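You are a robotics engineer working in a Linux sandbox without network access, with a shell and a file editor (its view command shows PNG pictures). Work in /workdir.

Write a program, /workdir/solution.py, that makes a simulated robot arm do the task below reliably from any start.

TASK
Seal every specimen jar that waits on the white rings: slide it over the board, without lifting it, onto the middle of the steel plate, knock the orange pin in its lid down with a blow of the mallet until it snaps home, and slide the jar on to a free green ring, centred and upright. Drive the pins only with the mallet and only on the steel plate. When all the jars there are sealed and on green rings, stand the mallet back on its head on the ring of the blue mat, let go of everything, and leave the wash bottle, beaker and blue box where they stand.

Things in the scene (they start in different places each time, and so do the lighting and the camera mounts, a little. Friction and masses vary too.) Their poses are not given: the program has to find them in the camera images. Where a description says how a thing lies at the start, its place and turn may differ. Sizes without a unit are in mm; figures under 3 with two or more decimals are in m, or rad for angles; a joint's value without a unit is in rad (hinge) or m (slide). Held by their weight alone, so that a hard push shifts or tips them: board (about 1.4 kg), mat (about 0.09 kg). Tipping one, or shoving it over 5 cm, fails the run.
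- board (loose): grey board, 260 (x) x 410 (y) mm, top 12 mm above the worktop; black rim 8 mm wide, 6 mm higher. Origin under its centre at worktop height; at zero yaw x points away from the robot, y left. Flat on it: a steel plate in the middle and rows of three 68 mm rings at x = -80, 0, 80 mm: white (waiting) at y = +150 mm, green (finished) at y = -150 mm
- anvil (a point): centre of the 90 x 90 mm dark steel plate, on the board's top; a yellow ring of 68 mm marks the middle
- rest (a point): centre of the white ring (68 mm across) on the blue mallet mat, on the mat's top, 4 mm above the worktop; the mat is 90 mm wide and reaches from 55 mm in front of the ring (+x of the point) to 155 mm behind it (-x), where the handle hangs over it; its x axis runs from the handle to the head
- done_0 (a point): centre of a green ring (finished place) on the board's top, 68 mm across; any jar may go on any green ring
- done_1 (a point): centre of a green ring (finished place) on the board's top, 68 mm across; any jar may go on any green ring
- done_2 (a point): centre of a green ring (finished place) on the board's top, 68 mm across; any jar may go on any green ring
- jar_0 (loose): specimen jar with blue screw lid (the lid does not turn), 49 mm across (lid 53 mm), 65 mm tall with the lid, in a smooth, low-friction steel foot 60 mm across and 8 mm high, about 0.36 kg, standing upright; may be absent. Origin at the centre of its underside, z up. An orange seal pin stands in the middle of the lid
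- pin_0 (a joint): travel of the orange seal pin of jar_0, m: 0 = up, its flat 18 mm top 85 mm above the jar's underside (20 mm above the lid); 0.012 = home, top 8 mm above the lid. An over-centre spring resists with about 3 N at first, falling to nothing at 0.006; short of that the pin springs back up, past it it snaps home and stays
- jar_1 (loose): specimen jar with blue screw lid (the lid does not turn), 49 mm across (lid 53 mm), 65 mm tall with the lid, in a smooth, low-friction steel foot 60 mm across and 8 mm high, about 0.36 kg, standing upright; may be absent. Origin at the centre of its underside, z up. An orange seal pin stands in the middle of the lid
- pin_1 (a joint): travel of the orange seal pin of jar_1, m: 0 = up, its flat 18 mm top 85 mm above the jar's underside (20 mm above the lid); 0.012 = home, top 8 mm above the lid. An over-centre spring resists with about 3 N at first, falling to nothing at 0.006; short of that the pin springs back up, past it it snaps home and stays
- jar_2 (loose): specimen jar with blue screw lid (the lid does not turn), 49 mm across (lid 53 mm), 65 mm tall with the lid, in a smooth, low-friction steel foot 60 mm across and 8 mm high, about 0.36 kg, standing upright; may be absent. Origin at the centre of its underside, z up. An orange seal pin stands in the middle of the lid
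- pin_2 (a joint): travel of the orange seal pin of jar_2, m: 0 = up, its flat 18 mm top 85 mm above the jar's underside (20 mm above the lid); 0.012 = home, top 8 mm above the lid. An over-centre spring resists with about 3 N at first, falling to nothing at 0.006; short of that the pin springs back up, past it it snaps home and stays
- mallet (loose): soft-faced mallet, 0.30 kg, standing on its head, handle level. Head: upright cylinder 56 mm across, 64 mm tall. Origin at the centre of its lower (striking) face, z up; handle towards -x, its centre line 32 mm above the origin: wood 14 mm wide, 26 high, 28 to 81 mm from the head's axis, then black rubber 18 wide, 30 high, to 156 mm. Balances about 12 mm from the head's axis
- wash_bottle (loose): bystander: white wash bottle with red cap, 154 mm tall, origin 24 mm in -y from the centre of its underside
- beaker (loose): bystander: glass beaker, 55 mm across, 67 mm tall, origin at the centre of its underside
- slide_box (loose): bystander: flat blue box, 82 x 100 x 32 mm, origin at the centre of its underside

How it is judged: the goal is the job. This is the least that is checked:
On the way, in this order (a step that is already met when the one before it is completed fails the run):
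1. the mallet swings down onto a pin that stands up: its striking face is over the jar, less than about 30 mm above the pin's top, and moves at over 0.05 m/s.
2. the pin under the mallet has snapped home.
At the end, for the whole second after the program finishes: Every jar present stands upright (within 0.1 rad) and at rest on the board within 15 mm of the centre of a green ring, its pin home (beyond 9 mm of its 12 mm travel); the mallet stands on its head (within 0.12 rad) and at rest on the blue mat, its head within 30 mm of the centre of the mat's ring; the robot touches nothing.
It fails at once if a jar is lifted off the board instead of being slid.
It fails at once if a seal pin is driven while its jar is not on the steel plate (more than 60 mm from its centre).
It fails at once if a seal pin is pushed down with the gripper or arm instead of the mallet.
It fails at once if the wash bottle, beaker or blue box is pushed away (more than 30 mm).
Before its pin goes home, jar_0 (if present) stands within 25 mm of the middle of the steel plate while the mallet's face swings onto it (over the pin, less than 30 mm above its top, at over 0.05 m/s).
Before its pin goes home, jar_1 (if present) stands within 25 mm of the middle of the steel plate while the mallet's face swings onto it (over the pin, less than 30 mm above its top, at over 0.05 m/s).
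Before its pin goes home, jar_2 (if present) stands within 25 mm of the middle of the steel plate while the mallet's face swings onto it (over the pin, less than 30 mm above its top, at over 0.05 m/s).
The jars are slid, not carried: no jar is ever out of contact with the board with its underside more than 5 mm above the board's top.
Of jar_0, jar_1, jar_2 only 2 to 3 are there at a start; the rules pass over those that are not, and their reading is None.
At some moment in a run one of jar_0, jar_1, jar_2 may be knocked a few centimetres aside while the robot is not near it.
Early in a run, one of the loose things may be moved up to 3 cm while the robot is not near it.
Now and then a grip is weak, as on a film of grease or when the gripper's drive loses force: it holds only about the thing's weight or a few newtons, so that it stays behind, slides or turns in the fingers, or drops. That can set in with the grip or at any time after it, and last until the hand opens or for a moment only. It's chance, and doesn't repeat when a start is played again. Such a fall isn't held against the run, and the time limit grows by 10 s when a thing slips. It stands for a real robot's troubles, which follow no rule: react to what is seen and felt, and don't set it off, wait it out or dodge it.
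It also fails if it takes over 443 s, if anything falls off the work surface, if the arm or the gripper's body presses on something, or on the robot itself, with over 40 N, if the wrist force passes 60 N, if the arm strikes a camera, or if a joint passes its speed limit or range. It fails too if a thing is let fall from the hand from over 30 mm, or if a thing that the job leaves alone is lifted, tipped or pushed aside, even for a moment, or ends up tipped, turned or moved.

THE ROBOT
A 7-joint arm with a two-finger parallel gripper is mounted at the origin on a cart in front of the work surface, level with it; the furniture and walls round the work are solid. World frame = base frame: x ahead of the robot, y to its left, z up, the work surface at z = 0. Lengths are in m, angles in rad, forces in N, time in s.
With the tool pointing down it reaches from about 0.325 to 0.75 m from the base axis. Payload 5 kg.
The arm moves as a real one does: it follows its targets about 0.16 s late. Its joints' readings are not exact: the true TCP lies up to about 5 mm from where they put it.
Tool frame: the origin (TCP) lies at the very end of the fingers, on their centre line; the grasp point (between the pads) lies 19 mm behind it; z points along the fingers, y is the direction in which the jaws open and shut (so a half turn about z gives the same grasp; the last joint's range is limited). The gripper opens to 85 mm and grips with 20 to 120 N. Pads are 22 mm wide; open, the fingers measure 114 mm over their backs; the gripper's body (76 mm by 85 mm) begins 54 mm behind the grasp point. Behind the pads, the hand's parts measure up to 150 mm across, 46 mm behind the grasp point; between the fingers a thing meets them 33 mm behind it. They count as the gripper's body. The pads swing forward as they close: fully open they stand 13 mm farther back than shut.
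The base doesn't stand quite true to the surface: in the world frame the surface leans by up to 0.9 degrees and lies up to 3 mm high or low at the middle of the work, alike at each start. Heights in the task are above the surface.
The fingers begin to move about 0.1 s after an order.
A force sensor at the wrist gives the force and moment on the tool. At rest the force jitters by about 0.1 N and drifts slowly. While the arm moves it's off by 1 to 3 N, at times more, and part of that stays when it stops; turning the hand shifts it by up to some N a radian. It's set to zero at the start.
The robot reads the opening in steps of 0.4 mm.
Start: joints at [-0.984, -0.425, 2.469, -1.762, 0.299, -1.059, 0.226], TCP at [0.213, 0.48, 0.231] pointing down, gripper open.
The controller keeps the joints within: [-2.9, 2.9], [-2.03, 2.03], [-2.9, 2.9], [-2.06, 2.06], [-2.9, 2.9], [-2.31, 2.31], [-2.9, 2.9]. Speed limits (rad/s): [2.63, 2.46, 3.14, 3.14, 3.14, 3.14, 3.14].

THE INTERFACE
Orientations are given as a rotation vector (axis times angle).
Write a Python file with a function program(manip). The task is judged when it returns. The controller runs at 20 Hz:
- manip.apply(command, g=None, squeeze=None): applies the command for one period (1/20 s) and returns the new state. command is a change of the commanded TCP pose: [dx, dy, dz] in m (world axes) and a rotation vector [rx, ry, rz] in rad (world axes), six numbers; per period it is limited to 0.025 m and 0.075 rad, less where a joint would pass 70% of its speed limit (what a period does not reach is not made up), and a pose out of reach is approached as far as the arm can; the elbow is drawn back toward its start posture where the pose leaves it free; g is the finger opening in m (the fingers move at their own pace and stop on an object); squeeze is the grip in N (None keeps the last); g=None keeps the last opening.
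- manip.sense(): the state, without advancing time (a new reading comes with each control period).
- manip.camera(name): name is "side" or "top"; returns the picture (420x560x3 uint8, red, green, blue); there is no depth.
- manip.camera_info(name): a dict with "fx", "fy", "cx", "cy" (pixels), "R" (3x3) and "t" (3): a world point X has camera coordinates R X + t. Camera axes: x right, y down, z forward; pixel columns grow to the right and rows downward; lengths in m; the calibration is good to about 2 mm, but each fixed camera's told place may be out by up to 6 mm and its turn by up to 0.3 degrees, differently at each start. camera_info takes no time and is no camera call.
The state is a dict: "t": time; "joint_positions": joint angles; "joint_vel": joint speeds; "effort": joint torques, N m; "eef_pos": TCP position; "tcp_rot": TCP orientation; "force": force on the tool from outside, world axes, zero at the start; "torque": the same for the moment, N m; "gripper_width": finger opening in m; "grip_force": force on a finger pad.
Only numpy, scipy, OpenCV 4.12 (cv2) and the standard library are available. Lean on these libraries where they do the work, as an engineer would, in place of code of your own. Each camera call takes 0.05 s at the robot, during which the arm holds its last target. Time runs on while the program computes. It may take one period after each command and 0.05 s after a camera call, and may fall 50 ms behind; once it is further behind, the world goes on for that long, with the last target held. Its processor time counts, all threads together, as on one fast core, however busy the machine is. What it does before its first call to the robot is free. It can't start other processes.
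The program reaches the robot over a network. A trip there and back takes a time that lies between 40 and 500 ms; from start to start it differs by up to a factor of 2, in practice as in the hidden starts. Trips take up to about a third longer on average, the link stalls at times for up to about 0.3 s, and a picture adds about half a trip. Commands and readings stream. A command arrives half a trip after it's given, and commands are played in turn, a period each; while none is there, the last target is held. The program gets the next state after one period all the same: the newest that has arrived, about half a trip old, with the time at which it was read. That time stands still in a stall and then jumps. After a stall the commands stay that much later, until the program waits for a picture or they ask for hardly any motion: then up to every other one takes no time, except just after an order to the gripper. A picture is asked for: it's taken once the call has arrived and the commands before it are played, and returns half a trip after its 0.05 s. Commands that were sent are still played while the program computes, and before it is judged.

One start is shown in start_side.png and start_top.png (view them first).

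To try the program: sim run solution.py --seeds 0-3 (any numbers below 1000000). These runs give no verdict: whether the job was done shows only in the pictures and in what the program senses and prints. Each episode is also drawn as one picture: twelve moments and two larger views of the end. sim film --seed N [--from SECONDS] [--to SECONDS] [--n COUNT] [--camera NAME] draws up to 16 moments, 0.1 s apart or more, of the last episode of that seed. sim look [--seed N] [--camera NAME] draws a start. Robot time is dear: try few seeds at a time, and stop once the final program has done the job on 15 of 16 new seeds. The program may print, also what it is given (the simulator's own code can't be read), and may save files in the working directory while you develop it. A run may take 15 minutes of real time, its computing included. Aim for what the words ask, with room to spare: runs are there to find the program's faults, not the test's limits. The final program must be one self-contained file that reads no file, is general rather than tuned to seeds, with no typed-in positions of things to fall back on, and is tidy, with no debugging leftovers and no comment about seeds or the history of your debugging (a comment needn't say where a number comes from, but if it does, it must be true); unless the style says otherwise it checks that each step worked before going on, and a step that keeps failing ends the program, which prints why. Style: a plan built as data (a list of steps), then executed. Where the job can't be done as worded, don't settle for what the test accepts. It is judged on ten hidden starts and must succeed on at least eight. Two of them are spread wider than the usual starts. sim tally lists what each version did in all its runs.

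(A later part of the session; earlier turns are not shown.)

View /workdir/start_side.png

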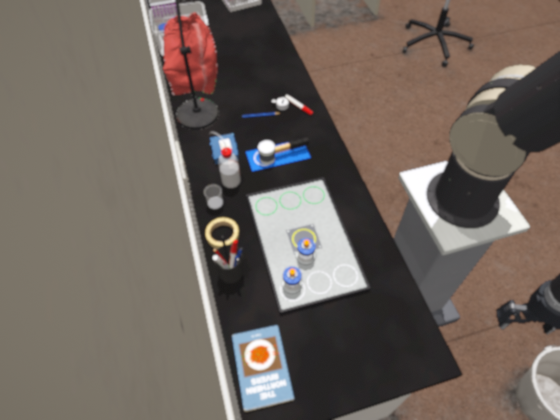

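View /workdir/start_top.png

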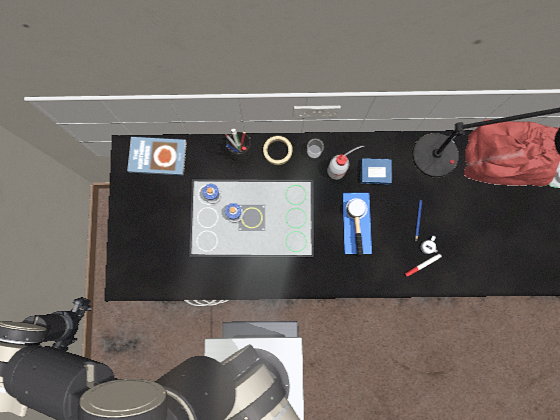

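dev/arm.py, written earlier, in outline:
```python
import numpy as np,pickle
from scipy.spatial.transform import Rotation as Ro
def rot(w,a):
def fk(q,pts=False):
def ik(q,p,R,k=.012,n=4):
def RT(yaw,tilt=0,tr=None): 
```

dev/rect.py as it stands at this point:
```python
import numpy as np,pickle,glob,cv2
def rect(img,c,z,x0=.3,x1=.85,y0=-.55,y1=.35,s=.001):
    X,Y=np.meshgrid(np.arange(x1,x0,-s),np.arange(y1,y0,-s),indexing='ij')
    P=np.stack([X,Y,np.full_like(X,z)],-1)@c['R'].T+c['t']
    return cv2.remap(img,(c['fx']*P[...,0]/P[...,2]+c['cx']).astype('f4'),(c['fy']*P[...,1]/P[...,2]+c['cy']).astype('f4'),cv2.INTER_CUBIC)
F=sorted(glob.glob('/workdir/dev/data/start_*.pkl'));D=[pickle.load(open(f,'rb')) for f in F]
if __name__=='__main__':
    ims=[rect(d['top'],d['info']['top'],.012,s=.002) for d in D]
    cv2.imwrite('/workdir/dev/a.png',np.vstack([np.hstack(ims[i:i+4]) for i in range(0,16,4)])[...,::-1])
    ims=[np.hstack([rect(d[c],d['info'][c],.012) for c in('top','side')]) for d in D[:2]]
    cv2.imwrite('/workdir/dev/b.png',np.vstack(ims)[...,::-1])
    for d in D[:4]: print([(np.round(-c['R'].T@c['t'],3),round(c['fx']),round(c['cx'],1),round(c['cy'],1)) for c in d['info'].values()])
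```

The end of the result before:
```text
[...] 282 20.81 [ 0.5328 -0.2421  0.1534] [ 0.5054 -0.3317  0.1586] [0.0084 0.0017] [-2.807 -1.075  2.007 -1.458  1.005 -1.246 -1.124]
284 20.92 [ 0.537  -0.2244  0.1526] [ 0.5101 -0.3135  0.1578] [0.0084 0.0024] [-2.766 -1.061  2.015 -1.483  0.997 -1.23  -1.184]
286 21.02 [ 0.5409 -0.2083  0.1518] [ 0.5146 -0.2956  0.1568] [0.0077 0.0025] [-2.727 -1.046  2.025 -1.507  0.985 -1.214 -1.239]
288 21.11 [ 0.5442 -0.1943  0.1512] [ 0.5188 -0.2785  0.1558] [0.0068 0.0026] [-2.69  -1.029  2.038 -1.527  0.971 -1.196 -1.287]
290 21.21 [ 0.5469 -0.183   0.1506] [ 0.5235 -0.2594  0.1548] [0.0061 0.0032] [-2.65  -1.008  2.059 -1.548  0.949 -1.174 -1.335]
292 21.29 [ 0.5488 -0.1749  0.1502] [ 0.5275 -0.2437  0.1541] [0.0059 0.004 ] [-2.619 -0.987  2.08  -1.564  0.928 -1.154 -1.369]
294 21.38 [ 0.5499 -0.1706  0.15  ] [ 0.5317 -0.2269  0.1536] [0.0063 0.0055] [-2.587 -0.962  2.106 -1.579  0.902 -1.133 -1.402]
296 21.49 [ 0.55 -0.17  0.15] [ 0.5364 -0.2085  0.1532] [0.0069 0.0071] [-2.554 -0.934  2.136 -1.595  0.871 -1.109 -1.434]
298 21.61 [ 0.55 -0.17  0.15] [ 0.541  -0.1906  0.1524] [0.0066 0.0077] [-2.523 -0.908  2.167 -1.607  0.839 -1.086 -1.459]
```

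```bash
cd /workdir; cat > dev/switch.py <<'E'
from arm import *
import itertools
from multiprocessing import Pool
def run(way,k,v=.011):
    q=Q0.copy();mx=0;tr=[]
    for p1,yaw,w in way:
        R1=RT(yaw);p,R,_=fk(q);d=np.array(p1)-p;r=Ro.from_matrix(R1@R.T).as_rotvec()
        n=int(max(np.linalg.norm(d)/v,np.linalg.norm(r)/0.04,4)*1.5)
        u=np.linspace(0,1,n+1)[1:];u=3*u**2-2*u**3
        for s in list(u)+[1]*w:
            q1=ik(q,p+d*s,Ro.from_rotvec(r*s).as_matrix()@R,k,3);mx=max(mx,np.abs(q1-q).max()*20);q=q1
        tr.append(q)
    return np.array(tr),mx
def f(a):
    r,az,z,r2,az2,yaw=a
    way=[([r*np.cos(az),r*np.sin(az),z],yaw,0),([r2*np.cos(az2),r2*np.sin(az2),z],yaw+az2-az,0),([.25,-.5,.2],-.6,20)]
    o=[run(way,k) for k in(.005,.02)]
    return a,[t[:,1] for t,_ in o],max(m for _,m in o),max((np.abs(t)/LIM).max() for t,_ in o),o[0][0][-1]
if __name__=='__main__':
  for a,q2,m,l,q in Pool(4).map(f,list(itertools.product([.40,.48],[.7,.2],[.42,.52],[.42,.5],[-.3,-.8],[.5]))):
    print(a,*q2,round(m,2),round(l,2),q)
E
cd dev; OMP_NUM_THREADS=1 python3 switch.py
```

```bash
cd /workdir/dev; python3 -c "
from rect import *
rows=[]
for k in(0,1,3,6,13,14):
  d=D[k];r=[]
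  im=rect(d['top'],d['info']['top'],.012,s=.002).astype('f4');R,G,B=im.transpose(2,0,1);S=im.sum(2)+30
  blue=(B-R)/S;org=(R-B)/S;wh=im.min(2)/255
  r=[im,*[np.repeat(np.clip(x,0,1)[...,None]*255,3,2) for x in(blue*3,org*3,wh**2)]]
  rows.append(np.hstack(r))
cv2.imwrite('a.png',np.vstack(rows)[...,::-1])
im=rect(D[0]['top'],D[0]['info']['top'],.012)
for n,(x,y) in dict(lid=(205,280),pin=(184,271),board=(350,240),mat=(815,420),box=(775,160),wood=(780,370),cap=(780,312),rub=(785,430),tape=(433,22),table=(600,480),book=(100,100)).items():print(n,im[y,x])
"
```

View /workdir/dev/a.png

```text
(0.4, 0.7, 0.42, 0.42, -0.3, 0.5) [0.369 0.555 0.874] [0.304 0.393 0.566] 2.77 0.97 [-2.129  0.874  1.901 -1.9   -0.812 -1.599  0.503]
(0.4, 0.7, 0.42, 0.42, -0.8, 0.5) [0.369 0.631 0.915] [0.304 0.518 0.592] 37.49 0.97 [-2.131  0.915  1.939 -1.903 -0.835 -1.642  0.526]
(0.4, 0.7, 0.42, 0.5, -0.3, 0.5) [0.369 0.447 0.743] [0.304 0.19  0.536] 2.77 0.97 [-2.106  0.743  1.761 -1.886 -0.732 -1.464  0.416]
(0.4, 0.7, 0.42, 0.5, -0.8, 0.5) [0.369 0.64  0.904] [0.304 0.352 0.565] 24.48 0.97 [-2.13   0.904  1.929 -1.902 -0.829 -1.63   0.52 ]
(0.4, 0.7, 0.52, 0.42, -0.3, 0.5) [0.304 0.499 0.941] [0.241 0.341 0.569] 1.71 0.97 [-2.131  0.941  1.963 -1.904 -0.849 -1.67   0.54 ]
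(0.4, 0.7, 0.52, 0.42, -0.8, 0.5) [0.304 0.542 0.941] [ 0.241 -0.104  0.521] 78.89 0.97 [-2.131  0.941  1.962 -1.904 -0.849 -1.67   0.54 ]
(0.4, 0.7, 0.52, 0.5, -0.3, 0.5) [0.304 0.426 0.781] [0.241 0.269 0.533] 1.71 0.97 [-2.116  0.781  1.805 -1.891 -0.756 -1.502  0.443]
(0.4, 0.7, 0.52, 0.5, -0.8, 0.5) [0.304 0.57  0.931] [0.241 0.321 0.554] 19.32 0.97 [-2.131  0.931  1.953 -1.904 -0.844 -1.659  0.534]
(0.4, 0.2, 0.42, 0.42, -0.3, 0.5) [0.495 0.564 0.808] [0.383 0.412 0.56 ] 1.9 0.95 [-2.121  0.808  1.834 -1.894 -0.773 -1.529  0.462]
(0.4, 0.2, 0.42, 0.42, -0.8, 0.5) [0.495 0.685 0.885] [0.383 0.503 0.576] 1.9 0.95 [-2.13   0.885  1.911 -1.901 -0.819 -1.61   0.509]
(0.4, 0.2, 0.42, 0.5, -0.3, 0.5) [0.495 0.486 0.705] [0.383 0.249 0.539] 1.9 0.95 [-2.092  0.705  1.713 -1.88  -0.705 -1.426  0.386]
(0.4, 0.2, 0.42, 0.5, -0.8, 0.5) [0.495 0.606 0.802] [0.383 0.34  0.553] 1.9 0.95 [-2.12   0.802  1.828 -1.894 -0.769 -1.523  0.458]
(0.4, 0.2, 0.52, 0.42, -0.3, 0.5) [0.428 0.5   0.862] [0.323 0.36  0.563] 1.49 0.95 [-2.128  0.862  1.889 -1.899 -0.805 -1.586  0.496]
(0.4, 0.2, 0.52, 0.42, -0.8, 0.5) [0.428 0.618 0.941] [0.323 0.451 0.575] 1.49 0.97 [-2.131  0.941  1.963 -1.904 -0.849 -1.67   0.54 ]
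(0.4, 0.2, 0.52, 0.5, -0.3, 0.5) [0.428 0.45  0.736] [0.323 0.294 0.54 ] 1.49 0.95 [-2.104  0.736  1.753 -1.885 -0.727 -1.457  0.411]
(0.4, 0.2, 0.52, 0.5, -0.8, 0.5) [0.428 0.557 0.84 ] [0.323 0.345 0.549] 1.49 0.97 [-2.126  0.84   1.867 -1.897 -0.792 -1.562  0.482]
(0.48, 0.7, 0.42, 0.42, -0.3, 0.5) [0.111 0.516 0.844] [0.065 0.369 0.565] 1.61 0.92 [-2.126  0.844  1.872 -1.898 -0.795 -1.567  0.485]
(0.48, 0.7, 0.42, 0.42, -0.8, 0.5) [0.111 0.708 0.99 ] [0.065 0.497 0.589] 12.22 0.93 [-2.129  0.99   2.005 -1.906 -0.874 -1.723  0.564]
(0.48, 0.7, 0.42, 0.5, -0.3, 0.5) [0.111 0.377 0.702] [0.065 0.184 0.536] 1.61 0.91 [-2.091  0.702  1.709 -1.879 -0.703 -1.423  0.384]
(0.48, 0.7, 0.42, 0.5, -0.8, 0.5) [0.111 0.578 0.854] [0.065 0.268 0.558] 1.61 0.92 [-2.127  0.854  1.881 -1.899 -0.801 -1.577  0.491]
(0.48, 0.7, 0.52, 0.42, -0.3, 0.5) [-0.147 -0.081  0.475] [-0.133  0.325  0.568] 2.03 0.9 [-1.729  0.475  1.045 -1.734 -0.441 -1.19   0.037]
(0.48, 0.7, 0.52, 0.42, -0.8, 0.5) [-0.147  0.006  0.472] [-0.133  0.417  0.582] 11.47 0.9 [-1.689  0.472  0.987 -1.717 -0.422 -1.183  0.011]
(0.48, 0.7, 0.52, 0.5, -0.3, 0.5) [-0.147  0.212  0.494] [-0.133  0.266  0.532] 1.5 0.88 [-1.832  0.494  1.201 -1.777 -0.491 -1.215  0.108]
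(0.48, 0.7, 0.52, 0.5, -0.8, 0.5) [-0.147  0.23   0.48 ] [-0.133  0.299  0.552] 1.82 0.89 [-1.762  0.48   1.095 -1.748 -0.456 -1.197  0.059]
(0.48, 0.2, 0.42, 0.42, -0.3, 0.5) [0.288 0.472 0.743] [0.127 0.387 0.559] 1.34 0.92 [-2.106  0.743  1.762 -1.886 -0.732 -1.464  0.416]
(0.48, 0.2, 0.42, 0.42, -0.8, 0.5) [0.288 0.599 0.808] [0.127 0.479 0.574] 1.34 0.92 [-2.121  0.808  1.834 -1.894 -0.773 -1.529  0.462]
(0.48, 0.2, 0.42, 0.5, -0.3, 0.5) [0.288 0.343 0.633] [0.127 0.196 0.537] 1.34 0.9 [-2.052  0.633  1.604 -1.863 -0.65  -1.356  0.321]
(0.48, 0.2, 0.42, 0.5, -0.8, 0.5) [0.288 0.483 0.713] [0.127 0.294 0.55 ] 1.34 0.91 [-2.096  0.713  1.724 -1.881 -0.711 -1.434  0.393]
(0.48, 0.2, 0.52, 0.42, -0.3, 0.5) [0.261 0.404 0.783] [0.144 0.333 0.562] 2.92 0.92 [-2.116  0.783  1.807 -1.892 -0.758 -1.504  0.445]
(0.48, 0.2, 0.52, 0.42, -0.8, 0.5) [0.261 0.536 0.851] [0.144 0.428 0.573] 2.09 0.94 [-2.127  0.851  1.878 -1.898 -0.799 -1.574  0.489]
(0.48, 0.2, 0.52, 0.5, -0.3, 0.5) [0.261 0.325 0.63 ] [0.144 0.255 0.529] 1.17 0.9 [-2.05   0.63   1.598 -1.862 -0.647 -1.352  0.317]
(0.48, 0.2, 0.52, 0.5, -0.8, 0.5) [0.261 0.442 0.727] [0.144 0.31  0.545] 3.02 0.93 [-2.101  0.727  1.741 -1.884 -0.721 -1.447  0.404]
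```

```text
lid [128 155 224]
pin [255 200 125]
board [216 212 210]
mat [115 175 251]
box [120 152 190]
wood [238 210 171]
cap [255 255 255]
rub [69 65 62]
tape [253 243 204]
table [44 40 43]
book [164 191 216]
[ WARN:0@0.210] global loadsave.cpp:1063 imwrite_ Unsupported depth image for selected encoder is fallbacked to CV_8U.
```

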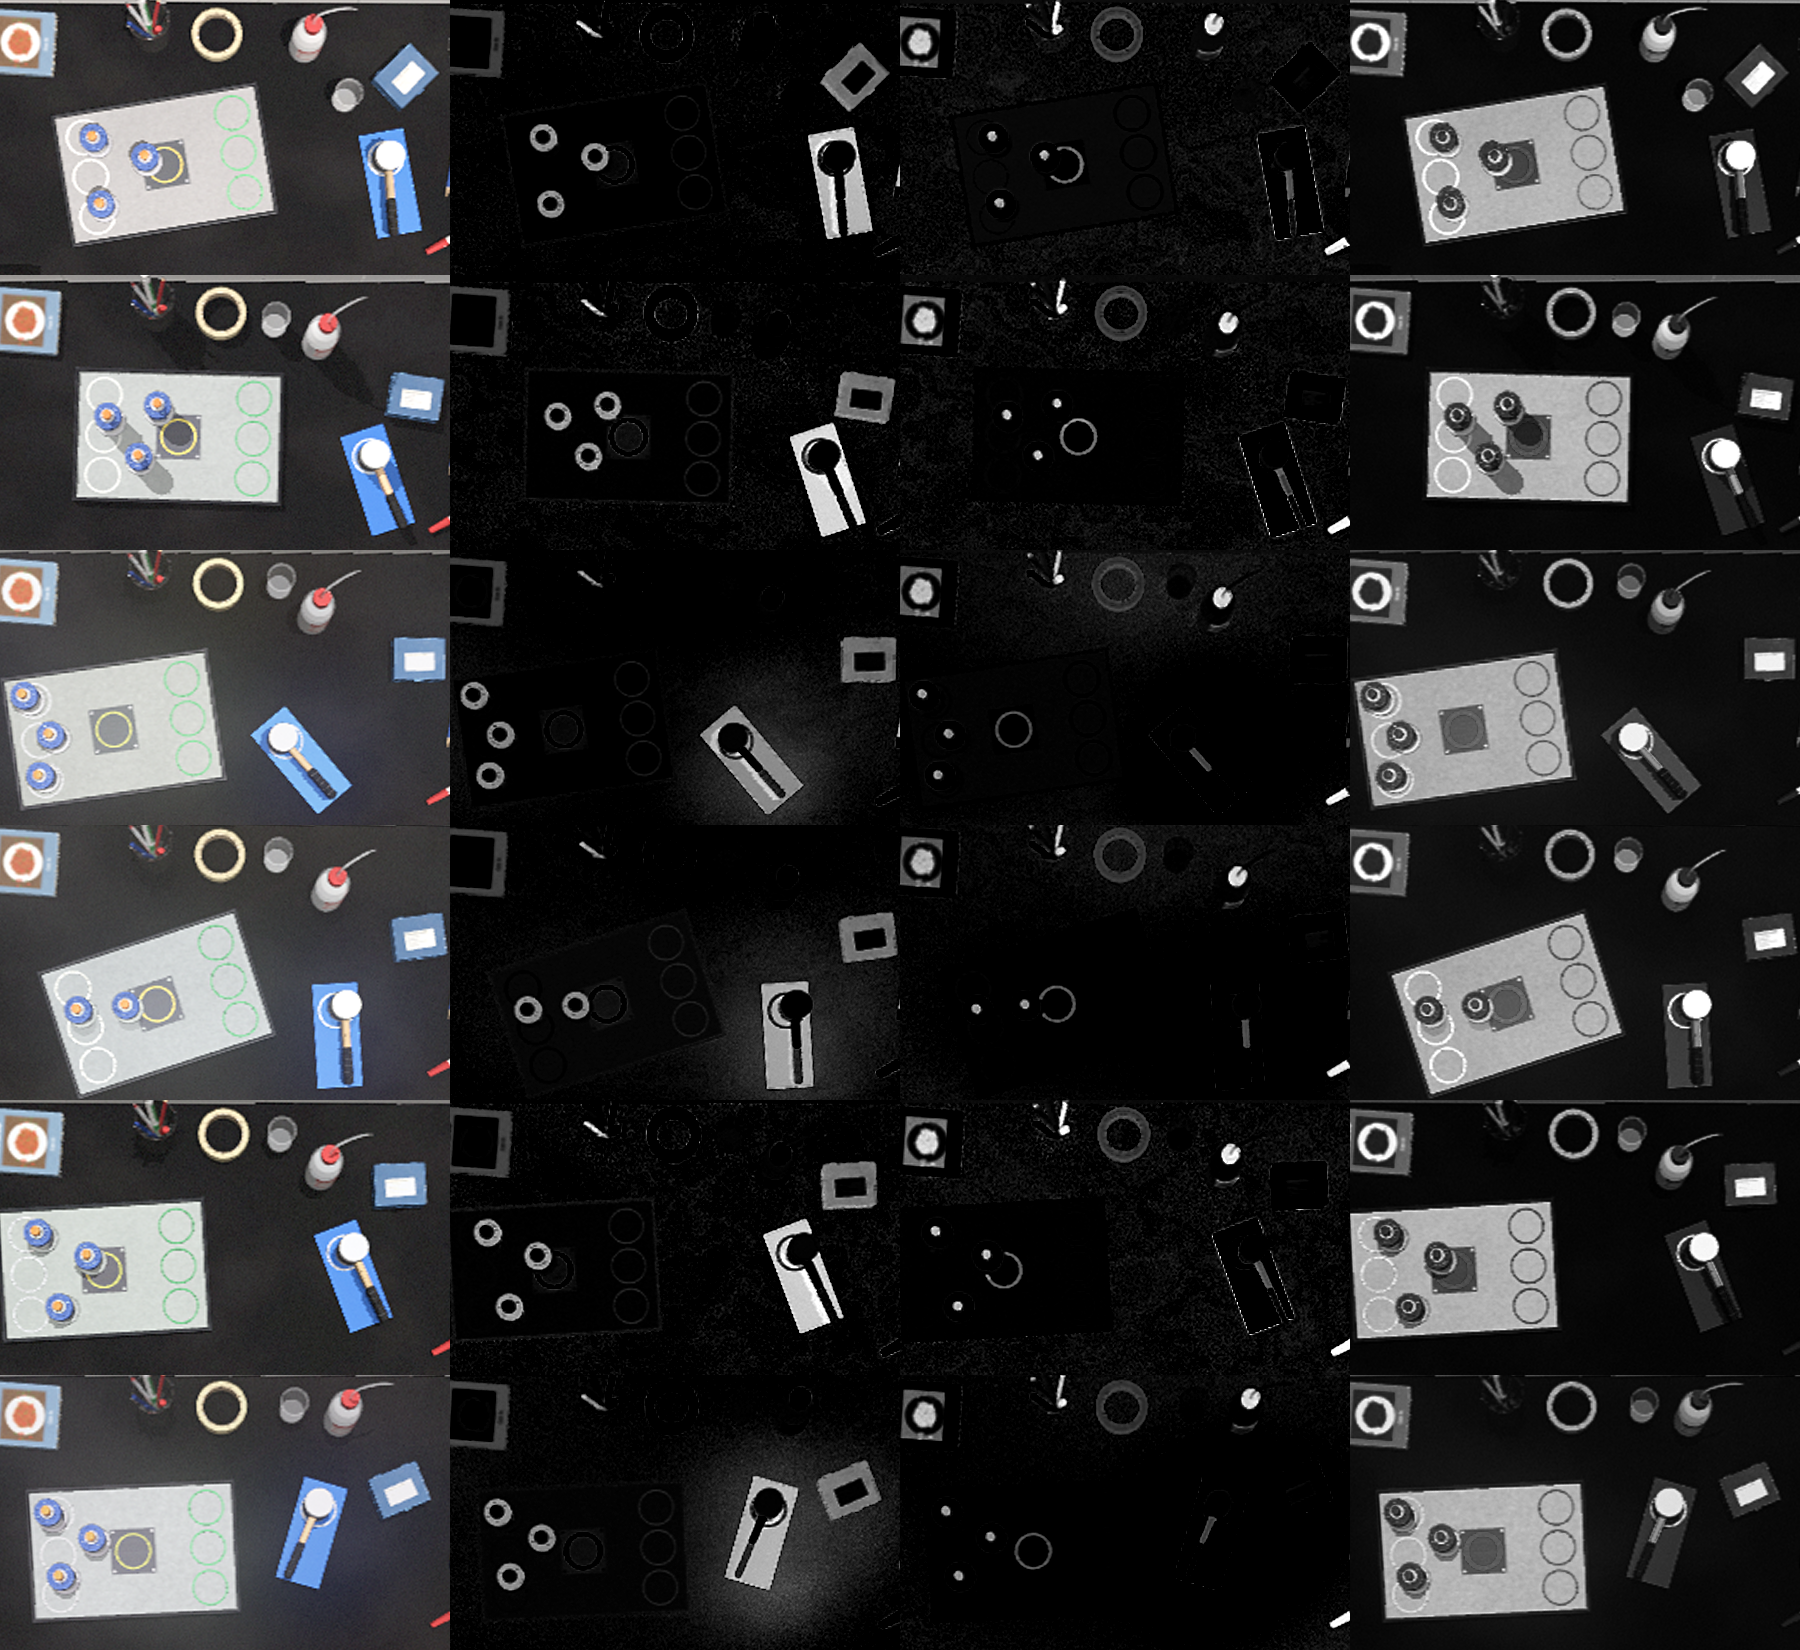

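```bash
cd /workdir; cat > dev/p1_vision.py <<'E'
"""Seal specimen jars: slide each to the steel plate, strike its pin, slide it to a green ring."""
import itertools
from dataclasses import dataclass, field

import cv2
import numpy as np
from scipy.optimize import least_squares, linear_sum_assignment
from scipy.spatial.transform import Rotation

# ---- The things, as the task describes them (m) ----
BOARD_TOP = 0.012
BOARD_HALF = np.array([0.122, 0.197])       # inside the rim
GREEN_RINGS = [np.array([x, -0.150]) for x in (-0.080, 0.0, 0.080)]
MAT_TOP = 0.004
MAT_HALF = np.array([0.105, 0.045])
MAT_RING = np.array([0.050, 0.0])           # from the middle of the mat
LID_R, FOOT_R = 0.0265, 0.030
LID_TOP = BOARD_TOP + 0.065
PIN_TOP = BOARD_TOP + 0.085
HEAD_R, HEAD_H = 0.028, 0.064
HANDLE_TOP, WOOD_END, HANDLE_END = 0.045, 0.081, 0.156
BOTTLE_H = 0.154

# The part of the bench that is searched: centre and half size.
BENCH = (np.array([0.53, -0.07]), np.array([0.33, 0.58]))


class StepFailed(Exception):
    """A step did not have its effect; it may be tried again."""


class GiveUp(Exception):
    """The job cannot be finished safely."""


# ---- Plane geometry ----

def unit(angle):
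    return np.stack([np.cos(angle), np.sin(angle)], axis=-1)


def turn(points, angle):
    c, s = np.cos(angle), np.sin(angle)
    return np.asarray(points) @ np.array([[c, s], [-s, c]])


def heading(v):
    return np.arctan2(v[1], v[0])


def dist(a, b):
    return np.linalg.norm(np.asarray(a) - b, axis=-1)


def nearest_turn(angle, to, period=np.pi):
    return to + (angle - to + period / 2) % period - period / 2


@dataclass
class Pose:
    xy: np.ndarray
    yaw: float

    def world(self, local):
        return self.xy + turn(local, self.yaw)

    def local(self, world):
        return turn(np.asarray(world) - self.xy, -self.yaw)


# ---- Vision ----

def whiteness(rgb):
    return rgb.min(axis=-1) / 255


def blueness(rgb):
    return (rgb[..., 2] - rgb[..., 0]) / (rgb.sum(axis=-1) + 90)


def warmth(rgb):
    return -blueness(rgb)


def redness(rgb):
    return (rgb[..., 0] - rgb[..., 1:].max(axis=-1)) / (rgb.sum(axis=-1) + 90)


def ramp(value, low, high):
    return np.clip((value - low) / (high - low), 0, 1)


def grid(centre, half, step):
    nx, ny = (np.broadcast_to(half, 2) / step).astype(int)
    return centre + step * np.stack(np.meshgrid(np.arange(-nx, nx + 1), np.arange(-ny, ny + 1)), axis=-1)


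def mean_under(image, mask):
    """At every pixel, the mean of the image under the mask centred there."""
    return cv2.filter2D(image.astype(np.float32), -1, mask.astype(np.float32) / mask.sum(),
                        borderType=cv2.BORDER_CONSTANT)


def in_box(points, half):
    return (np.abs(points) <= half).all(axis=-1)


class View:
    """One picture, read at points of the world."""

    def __init__(self, image, info):
        self.image = image.astype(np.float32)
        self.R, self.t = np.array(info["R"]), np.array(info["t"])
        self.focal = np.array([info["fx"], info["fy"]])
        self.centre = np.array([info["cx"], info["cy"]])
        self.eye = -self.R.T @ self.t

    def colours(self, xy, z):
        """Colours at a 2-D array of points on the level plane at height z."""
        p = xy @ self.R[:, :2].T + z * self.R[:, 2] + self.t
        pixels = (self.focal * p[..., :2] / p[..., 2:] + self.centre).astype(np.float32)
        return cv2.remap(self.image, pixels, None, cv2.INTER_LINEAR)

    def edges(self, feature, points, normals, z, reach):
        """Where the feature falls most steeply along each normal, and how steeply."""
        s = np.arange(-reach, reach, 0.0005)
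        profile = feature(self.colours(points[:, None] + s[:, None] * normals[:, None], z))
        fall = -np.gradient(cv2.GaussianBlur(profile, (0, 1), 3), axis=1)
        return points + s[fall.argmax(axis=1), None] * normals, fall.max(axis=1)

    def search_rectangle(self, feature, half, z):
        step = 0.005
        xy = grid(*BENCH, step)
        image = feature(self.colours(xy, z))
        offsets = grid(0, np.hypot(*half) + 0.03, step)
        best = (-np.inf, None)
        for yaw in np.arange(-np.pi / 2, np.pi / 2, 0.05):
            local = turn(offsets, -yaw)
            inside = in_box(local, half)
            score = mean_under(image, inside) - mean_under(image, in_box(local, half + 0.015) & ~inside)
            if score.max() > best[0]:
                best = (score.max(), Pose(xy.reshape(-1, 2)[score.argmax()], yaw))
        return best[1]

    def fit_rectangle(self, feature, pose, half, z):
        """Refine a rectangle's pose on its edges; None if too few of them are seen."""
        normals = np.repeat(unit(np.arange(4) * np.pi / 2), 30, axis=0)
        along = np.tile(np.linspace(-0.9, 0.9, 30), 4)[:, None] * turn(normals, np.pi / 2)
        outline = (normals + along) * half
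        for reach in (0.040, 0.012, 0.007):
            found, _ = self.edges(feature, pose.world(outline), turn(normals, pose.yaw), z, reach)
            fit = least_squares(lambda p: ((Pose(p[:2], p[2]).local(found) - outline) * normals).sum(axis=1),
                                [*pose.xy, pose.yaw], loss="soft_l1" if reach > 0.02 else "cauchy", f_scale=0.002)
            pose = Pose(fit.x[:2], fit.x[2])
        return pose if np.mean(np.abs(fit.fun) < 0.004) > 0.6 else None

    def fit_circle(self, feature, centre, radius, z):
        """Refine a disc's centre on its edge; also the share of the edge that fits."""
        normals = unit(np.linspace(0, 2 * np.pi, 48, endpoint=False))
        for reach in (0.010, 0.006):
            found, _ = self.edges(feature, centre + radius * normals, normals, z, reach)
            fit = least_squares(lambda c: dist(found, c) - radius, centre, loss="cauchy", f_scale=0.002)
            centre = fit.x
        return centre, np.mean(np.abs(fit.fun) < 0.003)

    def rectangle(self, feature, half, z, last):
        return (last and self.fit_rectangle(feature, last, half, z)) or \
            self.fit_rectangle(feature, self.search_rectangle(feature, half, z), half, z)

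    def board(self, last=None):
        return self.rectangle(lambda c: np.log(whiteness(c) + 0.3), BOARD_HALF, BOARD_TOP + 0.003, last)

    def mat(self, last=None):
        return self.rectangle(lambda c: ramp(c[..., 2] - c[..., 0], 20, 130), MAT_HALF, MAT_TOP, last)

    def jars(self, board):
        """Centres of the blue lids over the board that have an orange pin in them."""
        step, z = 0.002, LID_TOP - 0.004
        xy = grid(board.xy, 0.25, step)
        rgb = self.colours(xy, z)
        blue = ramp(blueness(rgb), 0.04, 0.12)
        r = dist(grid(0, 0.04, step), 0)
        score = mean_under(blue, (r > 0.016) & (r < 0.024)) - mean_under(blue, (r > 0.032) & (r < 0.038))
        pin = cv2.dilate(warmth(rgb).astype(np.float32), (r < 0.016).astype(np.uint8))
        score[(pin < 0.07) | ~in_box(board.local(xy), BOARD_HALF - 0.010)] = 0
        found = []
        while score.max() > 0.4:
            centre = xy.reshape(-1, 2)[score.argmax()]
            score[dist(xy, centre) < 0.045] = 0
            found.append(self.fit_circle(blueness, centre, LID_R, z)[0])
        return found

    def pin_height(self, jar):
        """How far above the lid the orange of a pin reaches, as seen at a slant."""
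        away = jar - self.eye[:2]
        slant = np.linalg.norm(away) / (self.eye[2] - LID_TOP)
        local = grid(np.array([0.008, 0.0]), np.array([0.022, 0.014]), 0.001)
        weight = ramp(warmth(self.colours(Pose(jar, heading(away)).world(local), LID_TOP)), 0.03, 0.2)
        return (weight * local[..., 0]).sum() / (weight.sum() + 1e-9) / slant, weight.sum()

    def mallet(self, centre, half, floor):
        """The mallet standing on its head at height floor: a white disc, then wood, then black rubber."""
        step = 0.003
        xy = grid(centre, np.asarray(half) + HANDLE_END, step)
        cap = whiteness(self.colours(xy, floor + HEAD_H))
        handle = self.colours(xy, floor + HANDLE_TOP)
        wood = ramp(warmth(handle), 0.02, 0.08) * ramp(handle[..., 0], 60, 110) * (redness(handle) < 0.12)
        dark = 1 - ramp(handle.max(axis=-1), 100, 160)
        offsets = grid(0, HANDLE_END, step)
        disc = mean_under(ramp(cap, 0.3, 1.0), dist(offsets, 0) < HEAD_R - 0.003)
        disc[~in_box(xy - centre, half)] = 0
        best = (0, None)
        for yaw in np.arange(0, 2 * np.pi, 0.08):
            local = turn(offsets, -yaw)
            score = disc * mean_under(wood, in_box(local + [0.057, 0], [0.021, 0.005])) \
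                * mean_under(dark, in_box(local + [0.115, 0], [0.030, 0.006]))
            if score.max() > best[0]:
                best = (score.max(), Pose(xy.reshape(-1, 2)[score.argmax()], yaw))
        score, pose = best
        if score < 0.2:
            return None
        head, roundness = self.fit_circle(whiteness, pose.xy, HEAD_R, floor + HEAD_H - 0.003)
        near = in_box(pose.local(xy) + [0.060, 0], [0.022, 0.016])
        middle = np.average(xy[near], axis=0, weights=wood[near])
        self.dbg = (score, roundness)
        return Pose(head, heading(head - middle)) if roundness > 0.7 else None

    def bottle(self):
        """The wash bottle, by its red cap."""
        step = 0.003
        xy = grid(*BENCH, step)
        rgb = self.colours(xy, BOTTLE_H - 0.02)
        r = dist(grid(0, 0.04, step), 0)
        red = ramp(redness(rgb), 0.08, 0.16)
        around = (r > 0.02) & (r < 0.036)
        score = mean_under(red, r < 0.012) * (1 - mean_under(red, around)) \
            * mean_under(ramp(whiteness(rgb), 0.3, 0.6) * (np.abs(blueness(rgb)) < 0.04), around)
        self.dbg = score.max()
        return xy.reshape(-1, 2)[score.argmax()] if score.max() > 0.15 else None
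E
cat > dev/tv.py <<'E'
from p1_vision import *
from rect import D
import time
np.set_printoptions(precision=1,suppress=True,linewidth=200)
for d in D:
    t=time.time();T,S=[View(d[c],d['info'][c]) for c in('top','side')]
    b,bs=T.board(),S.board();m=T.mat();j=T.jars(b);js=S.jars(bs)
    ml=T.mallet(m.xy,[.1,.1],MAT_TOP);db=T.dbg;g=T.mallet(*BENCH,MAT_TOP);mls=S.mallet(m.xy,[.1,.1],MAT_TOP);bo=T.bottle()
    print('board',b.xy*1e3,round(b.yaw,3),'side',(bs.xy-b.xy)*1e3,round(bs.yaw-b.yaw,3),'| mallet',ml.xy*1e3,round(ml.yaw-m.yaw,2),m.local(ml.xy)*1e3-[50,0],np.round(db,2).tolist(),round(dist(g.xy,ml.xy)*1e3),mls and (mls.xy-ml.xy-bs.xy+b.xy)*1e3,'bottle',bo*1e3,round(T.dbg,2),round(time.time()-t,2))
    print('    ',len(j),len(js),*[(b.local(x)*1e3,min((bs.local(y)-b.local(x) for y in js),key=np.linalg.norm)*1e3) for x in j],[np.round(np.array(S.pin_height(y))*[1e3,1],1).tolist() for y in js])
E
cd dev; python3 tv.py | sed 's/array//g'
```

```text
Traceback (most recent call last):
  File "/workdir/dev/tv.py", line 7, in <module>
    b,bs=T.board(),S.board();m=T.mat();j=T.jars(b);js=S.jars(bs)
                                         ~~~~~~^^^
  File "/workdir/dev/p1_vision.py", line 179, in jars
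    xy = grid(board.xy, 0.25, step)
              ^^^^^^^^
AttributeError: 'NoneType' object has no attribute 'xy'
```

```bash
cd /workdir/dev; cat > t.py <<'E'
from p1_vision import *
from rect import D
np.set_printoptions(precision=1,suppress=True,linewidth=200)
d=D[0]
for c in('top','side'):
    V=View(d[c],d['info'][c]);f=lambda c: np.log(whiteness(c) + 0.3)
    pose=V.search_rectangle(f,BOARD_HALF,.015);print(pose.xy*1e3,pose.yaw)
    half=BOARD_HALF
    normals = np.repeat(unit(np.arange(4) * np.pi / 2), 30, axis=0)
    along = np.tile(np.linspace(-0.9, 0.9, 30), 4)[:, None] * turn(normals, np.pi / 2)
    outline = (normals + along) * half
    found,_=V.edges(f,pose.world(outline),turn(normals,pose.yaw),.015,.02)
    print((((pose.local(found)-outline)*normals).sum(1)*1e3).reshape(4,30))
E
python3 t.py
```

```text
[520.  20.] 0.179203673205105
[[ 2.   1.   3.   1.5  3.5  2.5  2.   3.5  9.5  4.5  3.5  5.5  4.   4.   5.   4.   6.   5.   5.   6.   5.   7.   5.5  7.5  6.5  6.5  7.5  7.   8.5  7.5]
 [ 4.5  5.5  3.5  4.5  5.5  4.   5.   5.5  6.5  5.   5.5  6.5  5.   5.5  6.5  7.   5.5  6.5  7.   6.   6.5  7.5  6.   6.5  7.5  6.   7.   7.5  8.5  7. ]
 [ 8.  -0.  -1.   1.  -0.   9.   1.   0.   9.   1.   0.5  2.   1.5 10.5  2.5  1.5  3.5  2.5  2.   3.5  2.5 12.   3.5  3.   4.5  4.  13.   5.   4.  13. ]
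 [ 2.5  1.5  2.5  0.5  2.5  2.   2.   3.5  1.5  3.   3.   2.5  4.5  2.5  4.   3.5  3.5  4.5  3.   4.5  4.5  4.   3.   3.5  5.   3.5  5.   5.   4.   6. ]]
[530.  20.] 0.179203673205105
[[ 3.5  4.   4.   4.   4.   4.   4.5  5.   5.   5.5  5.   5.5  5.5  5.5  6.   6.   5.5  6.   6.   6.   6.5  6.5  7.   7.   7.5  7.5  8.5  8.5  8.   8. ]
 [ 3.   3.  -1.   3.5 -0.5 -1.   4.   0.   3.5  1.   0.5  5.   0.5  4.5  1.5  4.5  5.5  1.5  6.   2.5  5.5  6.   2.   6.   3.   6.5  5.5  2.5  7.   5. ]
 [ 2.5  2.5  2.5  3.   2.5  3.   3.5  3.5  4.5  4.5  4.5  4.5  4.5  5.   5.   5.   4.5  4.5  5.5  6.   6.5  6.5  6.   6.5  7.5  7.   6.5  7.5  7.5  8. ]
 [ 6.   5.5  7.5  6.5  6.5  5.5  7.   6.5  6.   6.5  7.5  7.   7.   8.5  8.   8.   9.   9.   8.   8.   9.5  9.5  9.5 10.5 10.5 10.   9.5 11.5 11.  10.5]]
```

```bash
cd /workdir/dev; python3 - <<'E'
s=open('p1_vision.py').read()
s=s.replace('''            fit = least_squares(lambda p: ((Pose(p[:2], p[2]).local(found) - outline) * normals).sum(axis=1),
                                [*pose.xy, pose.yaw], loss="soft_l1" if reach > 0.02 else "cauchy", f_scale=0.002)
            pose = Pose(fit.x[:2], fit.x[2])
        return pose if np.mean(np.abs(fit.fun) < 0.004) > 0.6 else None''','''            fit = least_squares(
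                lambda p: ((Pose(p[:2], p[2]).local(found) - outline) * normals).sum(axis=1) - p[3],
                [*pose.xy, pose.yaw, 0.0], loss="soft_l1" if reach > 0.02 else "cauchy", f_scale=0.002)
            pose = Pose(fit.x[:2], fit.x[2])
        self.dbg2 = (fit.x[3]*1e3, np.mean(np.abs(fit.fun) < 0.003))
        return pose if np.mean(np.abs(fit.fun) < 0.003) > 0.6 and abs(fit.x[3]) < 0.007 else None''')
s=s.replace("lambda c: np.log(whiteness(c) + 0.3)","whiteness").replace("(0.040, 0.012, 0.007)","(0.020, 0.010)")
s=s.replace('loss="soft_l1" if reach > 0.02 else "cauchy"','loss="cauchy"')
open('p1_vision.py','w').write(s)
s=open('tv.py').read()
s=s.replace("b,bs=T.board(),S.board();m=T.mat()","b,bs=T.board(),S.board();print(np.round([*T.dbg2,*S.dbg2],2).tolist(),end=' ');m=T.mat();print(np.round(T.dbg2,2).tolist())")
open('tv.py','w').write(s)
E
python3 tv.py | sed 's/array//g'
```

```text
[3.74, 1.0, 3.67, 1.0] [0.38, 0.97]
board [521.   21.6] 0.163 side [ 9.7 -5.2] 0.001 | mallet [ 531.2 -419.4] -0.16 [-3.1  3.3] [1.0, 0.96] 0 [0.3 2.7] bottle [728. 281.] 0.64 3.13
     3 3 (([11. , 33.2]), ([-1.8, -1.7])) (([ 63.2, 125.3]), ([-2.2, -1.5])) (([-65. , 132.1]), ([-0.8, -0.4])) [[13.6, 291.7], [16.1, 363.8], [14.2, 310.2]]
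[3.33, 1.0, 3.73, 1.0] [0.36, 0.95]
board [526.4  -6.8] -0.026 side [18.5  1.4] 0.005 | mallet [ 485.  -390.2] 0.05 [-4.5  1.7] [0.9, 0.96] 0 [2.7 0.5] bottle [722. 275.] 0.65 3.08
     3 3 (([-49.6,  74.1]), ([0.1, 0.4])) (([ 26.3, 135.1]), ([-1.1, -0.6])) (([49.8, 39.8]), ([-1.3, -0.8])) [[15.0, 308.2], [16.1, 321.2], [18.3, 378.7]]
[3.21, 1.0, 3.59, 1.0] [-0.08, 0.95]
board [497.6  63.3] 0.209 side [9.1 1.5] 0.008 | mallet [ 437.1 -253. ] -0.04 [-9.9 -0.7] [0.92, 1.0] 0 [3.4 0.4] bottle [728. 275.] 0.67 2.99
     3 3 (([-6.3, 31. ]), ([ 0.6, -0.3])) (([76.9, 78.2]), ([-0.9, -0.6])) (([ -2.3, 132.8]), ([-0.3, -0.2])) [[16.0, 247.1], [16.1, 255.6], [15.5, 253.4]]
[3.61, 1.0, 3.99, 0.99] [0.32, 1.0]
board [491.4 123.6] 0.148 side [0.4 1.9] -0.001 | mallet [ 469.5 -211.7] -0.0 [5.4 6.8] [0.91, 0.96] 0 [-0.9 -0.3] bottle [728. 278.] 0.59 3.03
     3 3 (([-76.9, 147. ]), ([-1. ,  0.1])) (([ 80. , 154.6]), ([-0.8, -1.2])) (([ -2.4, 115.6]), ([-0.4, -0.5])) [[16.5, 228.6], [15.7, 242.2], [13.9, 251.6]]
[3.74, 1.0, 4.07, 1.0] [0.27, 0.89]
board [490.3  32.6] 0.115 side [-1.1  3.3] -0.0 | mallet [ 454.1 -324.5] -0.06 [-10.8  -8. ] [0.98, 1.0] 0 [ 0.3 -0.3] bottle [737. 278.] 0.64 3.0
     3 3 (([ 74.5, 151.6]), ([-0.6, -0.5])) (([-27.9,  35.8]), ([ 0.3, -0.5])) (([-12. , 128.1]), ([-0.2, -0.2])) [[16.4, 263.5], [15.6, 261.5], [15.6, 255.2]]
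[3.76, 1.0, 4.4, 1.0] [0.63, 1.0]
board [548.   48.3] -0.356 side [ 5.4 -8.4] -0.001 | mallet [ 586.  -327.1] -0.03 [10.9  9.9] [0.91, 0.98] 0 [-0.7 -1.2] bottle [728. 284.] 0.65 3.03
     2 2 (([-23.1,  46.8]), ([ 1.1, -0.2])) (([57.4, 97.1]), ([-0.4, -0.6])) [[13.4, 304.9], [15.6, 345.1]]
[3.77, 1.0, 4.74, 1.0] [0.27, 0.96]
board [492.5  36.9] 0.314 side [-9.4 -1. ] 0.002 | mallet [ 485.  -334.6] -0.04 [  3.4 -12.8] [0.98, 1.0] 0 [1.7 0.3] bottle [740. 278.] 0.53 2.96
     2 2 (([ 27. , 146.2]), ([-0. ,  0.4])) (([ 6.9, 56.2]), ([ 0.1, -1.6])) [[16.6, 301.3], [15.6, 319.7]]
[4.0, 1.0, 4.71, 1.0] [0.25, 0.92]
board [562.2  28. ] -0.317 side [-0.2 -5.5] -0.001 | mallet [ 519.  -353.4] -0.06 [-11.9  -8.5] [0.95, 1.0] 0 [-0.2 -1.2] bottle [731. 275.] 0.65 3.01
     2 2 (([-55.3,  31.7]), ([0.5, 0.4])) (([72.8, 63.4]), ([-0.2, -0.4])) [[15.0, 273.3], [15.3, 278.7]]
[3.68, 1.0, 3.08, 0.98] [0.42, 1.0]
board [497.3  83.5] 0.253 side [-3.3  8.2] 0.008 | mallet [ 572.8 -323.8] 0.02 [11.1  8.7] [0.99, 0.98] 0 [2.9 4.1] bottle [740. 278.] 0.63 3.0
     3 3 (([58.3, 59. ]), ([-1.6, -1.4])) (([ -6.7, 147.3]), ([-0.3, -1.4])) (([-78., 154.]), ([-1.2, -0.8])) [[13.5, 268.0], [14.3, 248.2], [15.3, 257.5]]
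[3.18, 1.0, 4.16, 1.0] [0.09, 0.98]
board [506.2 -10.9] 0.036 side [4.  3.4] 0.007 | mallet [ 526.4 -405.2] -0.19 [ 7.2 -7.1] [0.97, 1.0] 0 [2.6 1.5] bottle [731. 275.] 0.66 3.0
     3 3 (([ -6.5, 132.8]), ([ 0.3, -1.1])) (([-32.5,  45. ]), ([ 0.4, -1.1])) (([ 84.7, 154.5]), ([-1. , -1.8])) [[15.4, 254.5], [14.5, 273.3], [15.0, 285.4]]
[3.59, 1.0, 4.63, 0.99] [0.14, 0.94]
board [505.5 -97.2] -0.081 side [ 2.  -1.5] 0.009 | mallet [ 471.4 -399.8] -0.01 [-11.7   1.3] [0.99, 0.96] 0 [ 2.3 -0.4] bottle [734. 278.] 0.65 2.94
     3 3 (([-70.1, 133.4]), ([0.5, 0.3])) (([-21.3,  29.2]), ([ 0.4, -0.3])) (([ 51.1, 110.8]), ([-0.3, -0.9])) [[15.6, 273.0], [15.7, 271.8], [14.9, 289.7]]
[4.02, 1.0, 4.79, 1.0] [0.33, 0.95]
board [500.5  91.1] 0.024 side [2.8 6.1] -0.005 | mallet [ 526.3 -353.3] -0.02 [-6.3  2.3] [0.98, 0.94] 0 [-1.8 -1.6] bottle [731. 269.] 0.62 2.95
     3 3 (([21.5, 63.6]), ([-0.8, -0.4])) (([ 78.4, 149.1]), ([-0.7,  0.7])) (([-51.4, 119.8]), ([-0.7,  1.3])) [[17.0, 291.2], [12.7, 309.5], [15.5, 313.6]]
[3.73, 1.0, 3.17, 1.0] [0.54, 0.98]
Traceback (most recent call last):
  File "/workdir/dev/tv.py", line 9, in <module>
    print('board',b.xy*1e3,round(b.yaw,3),'side',(bs.xy-b.xy)*1e3,round(bs.yaw-b.yaw,3),'| mallet',ml.xy*1e3,round(ml.yaw-m.yaw,2),m.local(ml.xy)*1e3-[50,0],np.round(db,2).tolist(),round(dist(g.xy,ml.xy)*1e3),mls and (mls.xy-ml.xy-bs.xy+b.xy)*1e3,'bottle',bo*1e3,round(T.dbg,2),round(time.time()-t,2))
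                                                                                                                                                                                                ^^^^
AttributeError: 'NoneType' object has no attribute 'xy'
```

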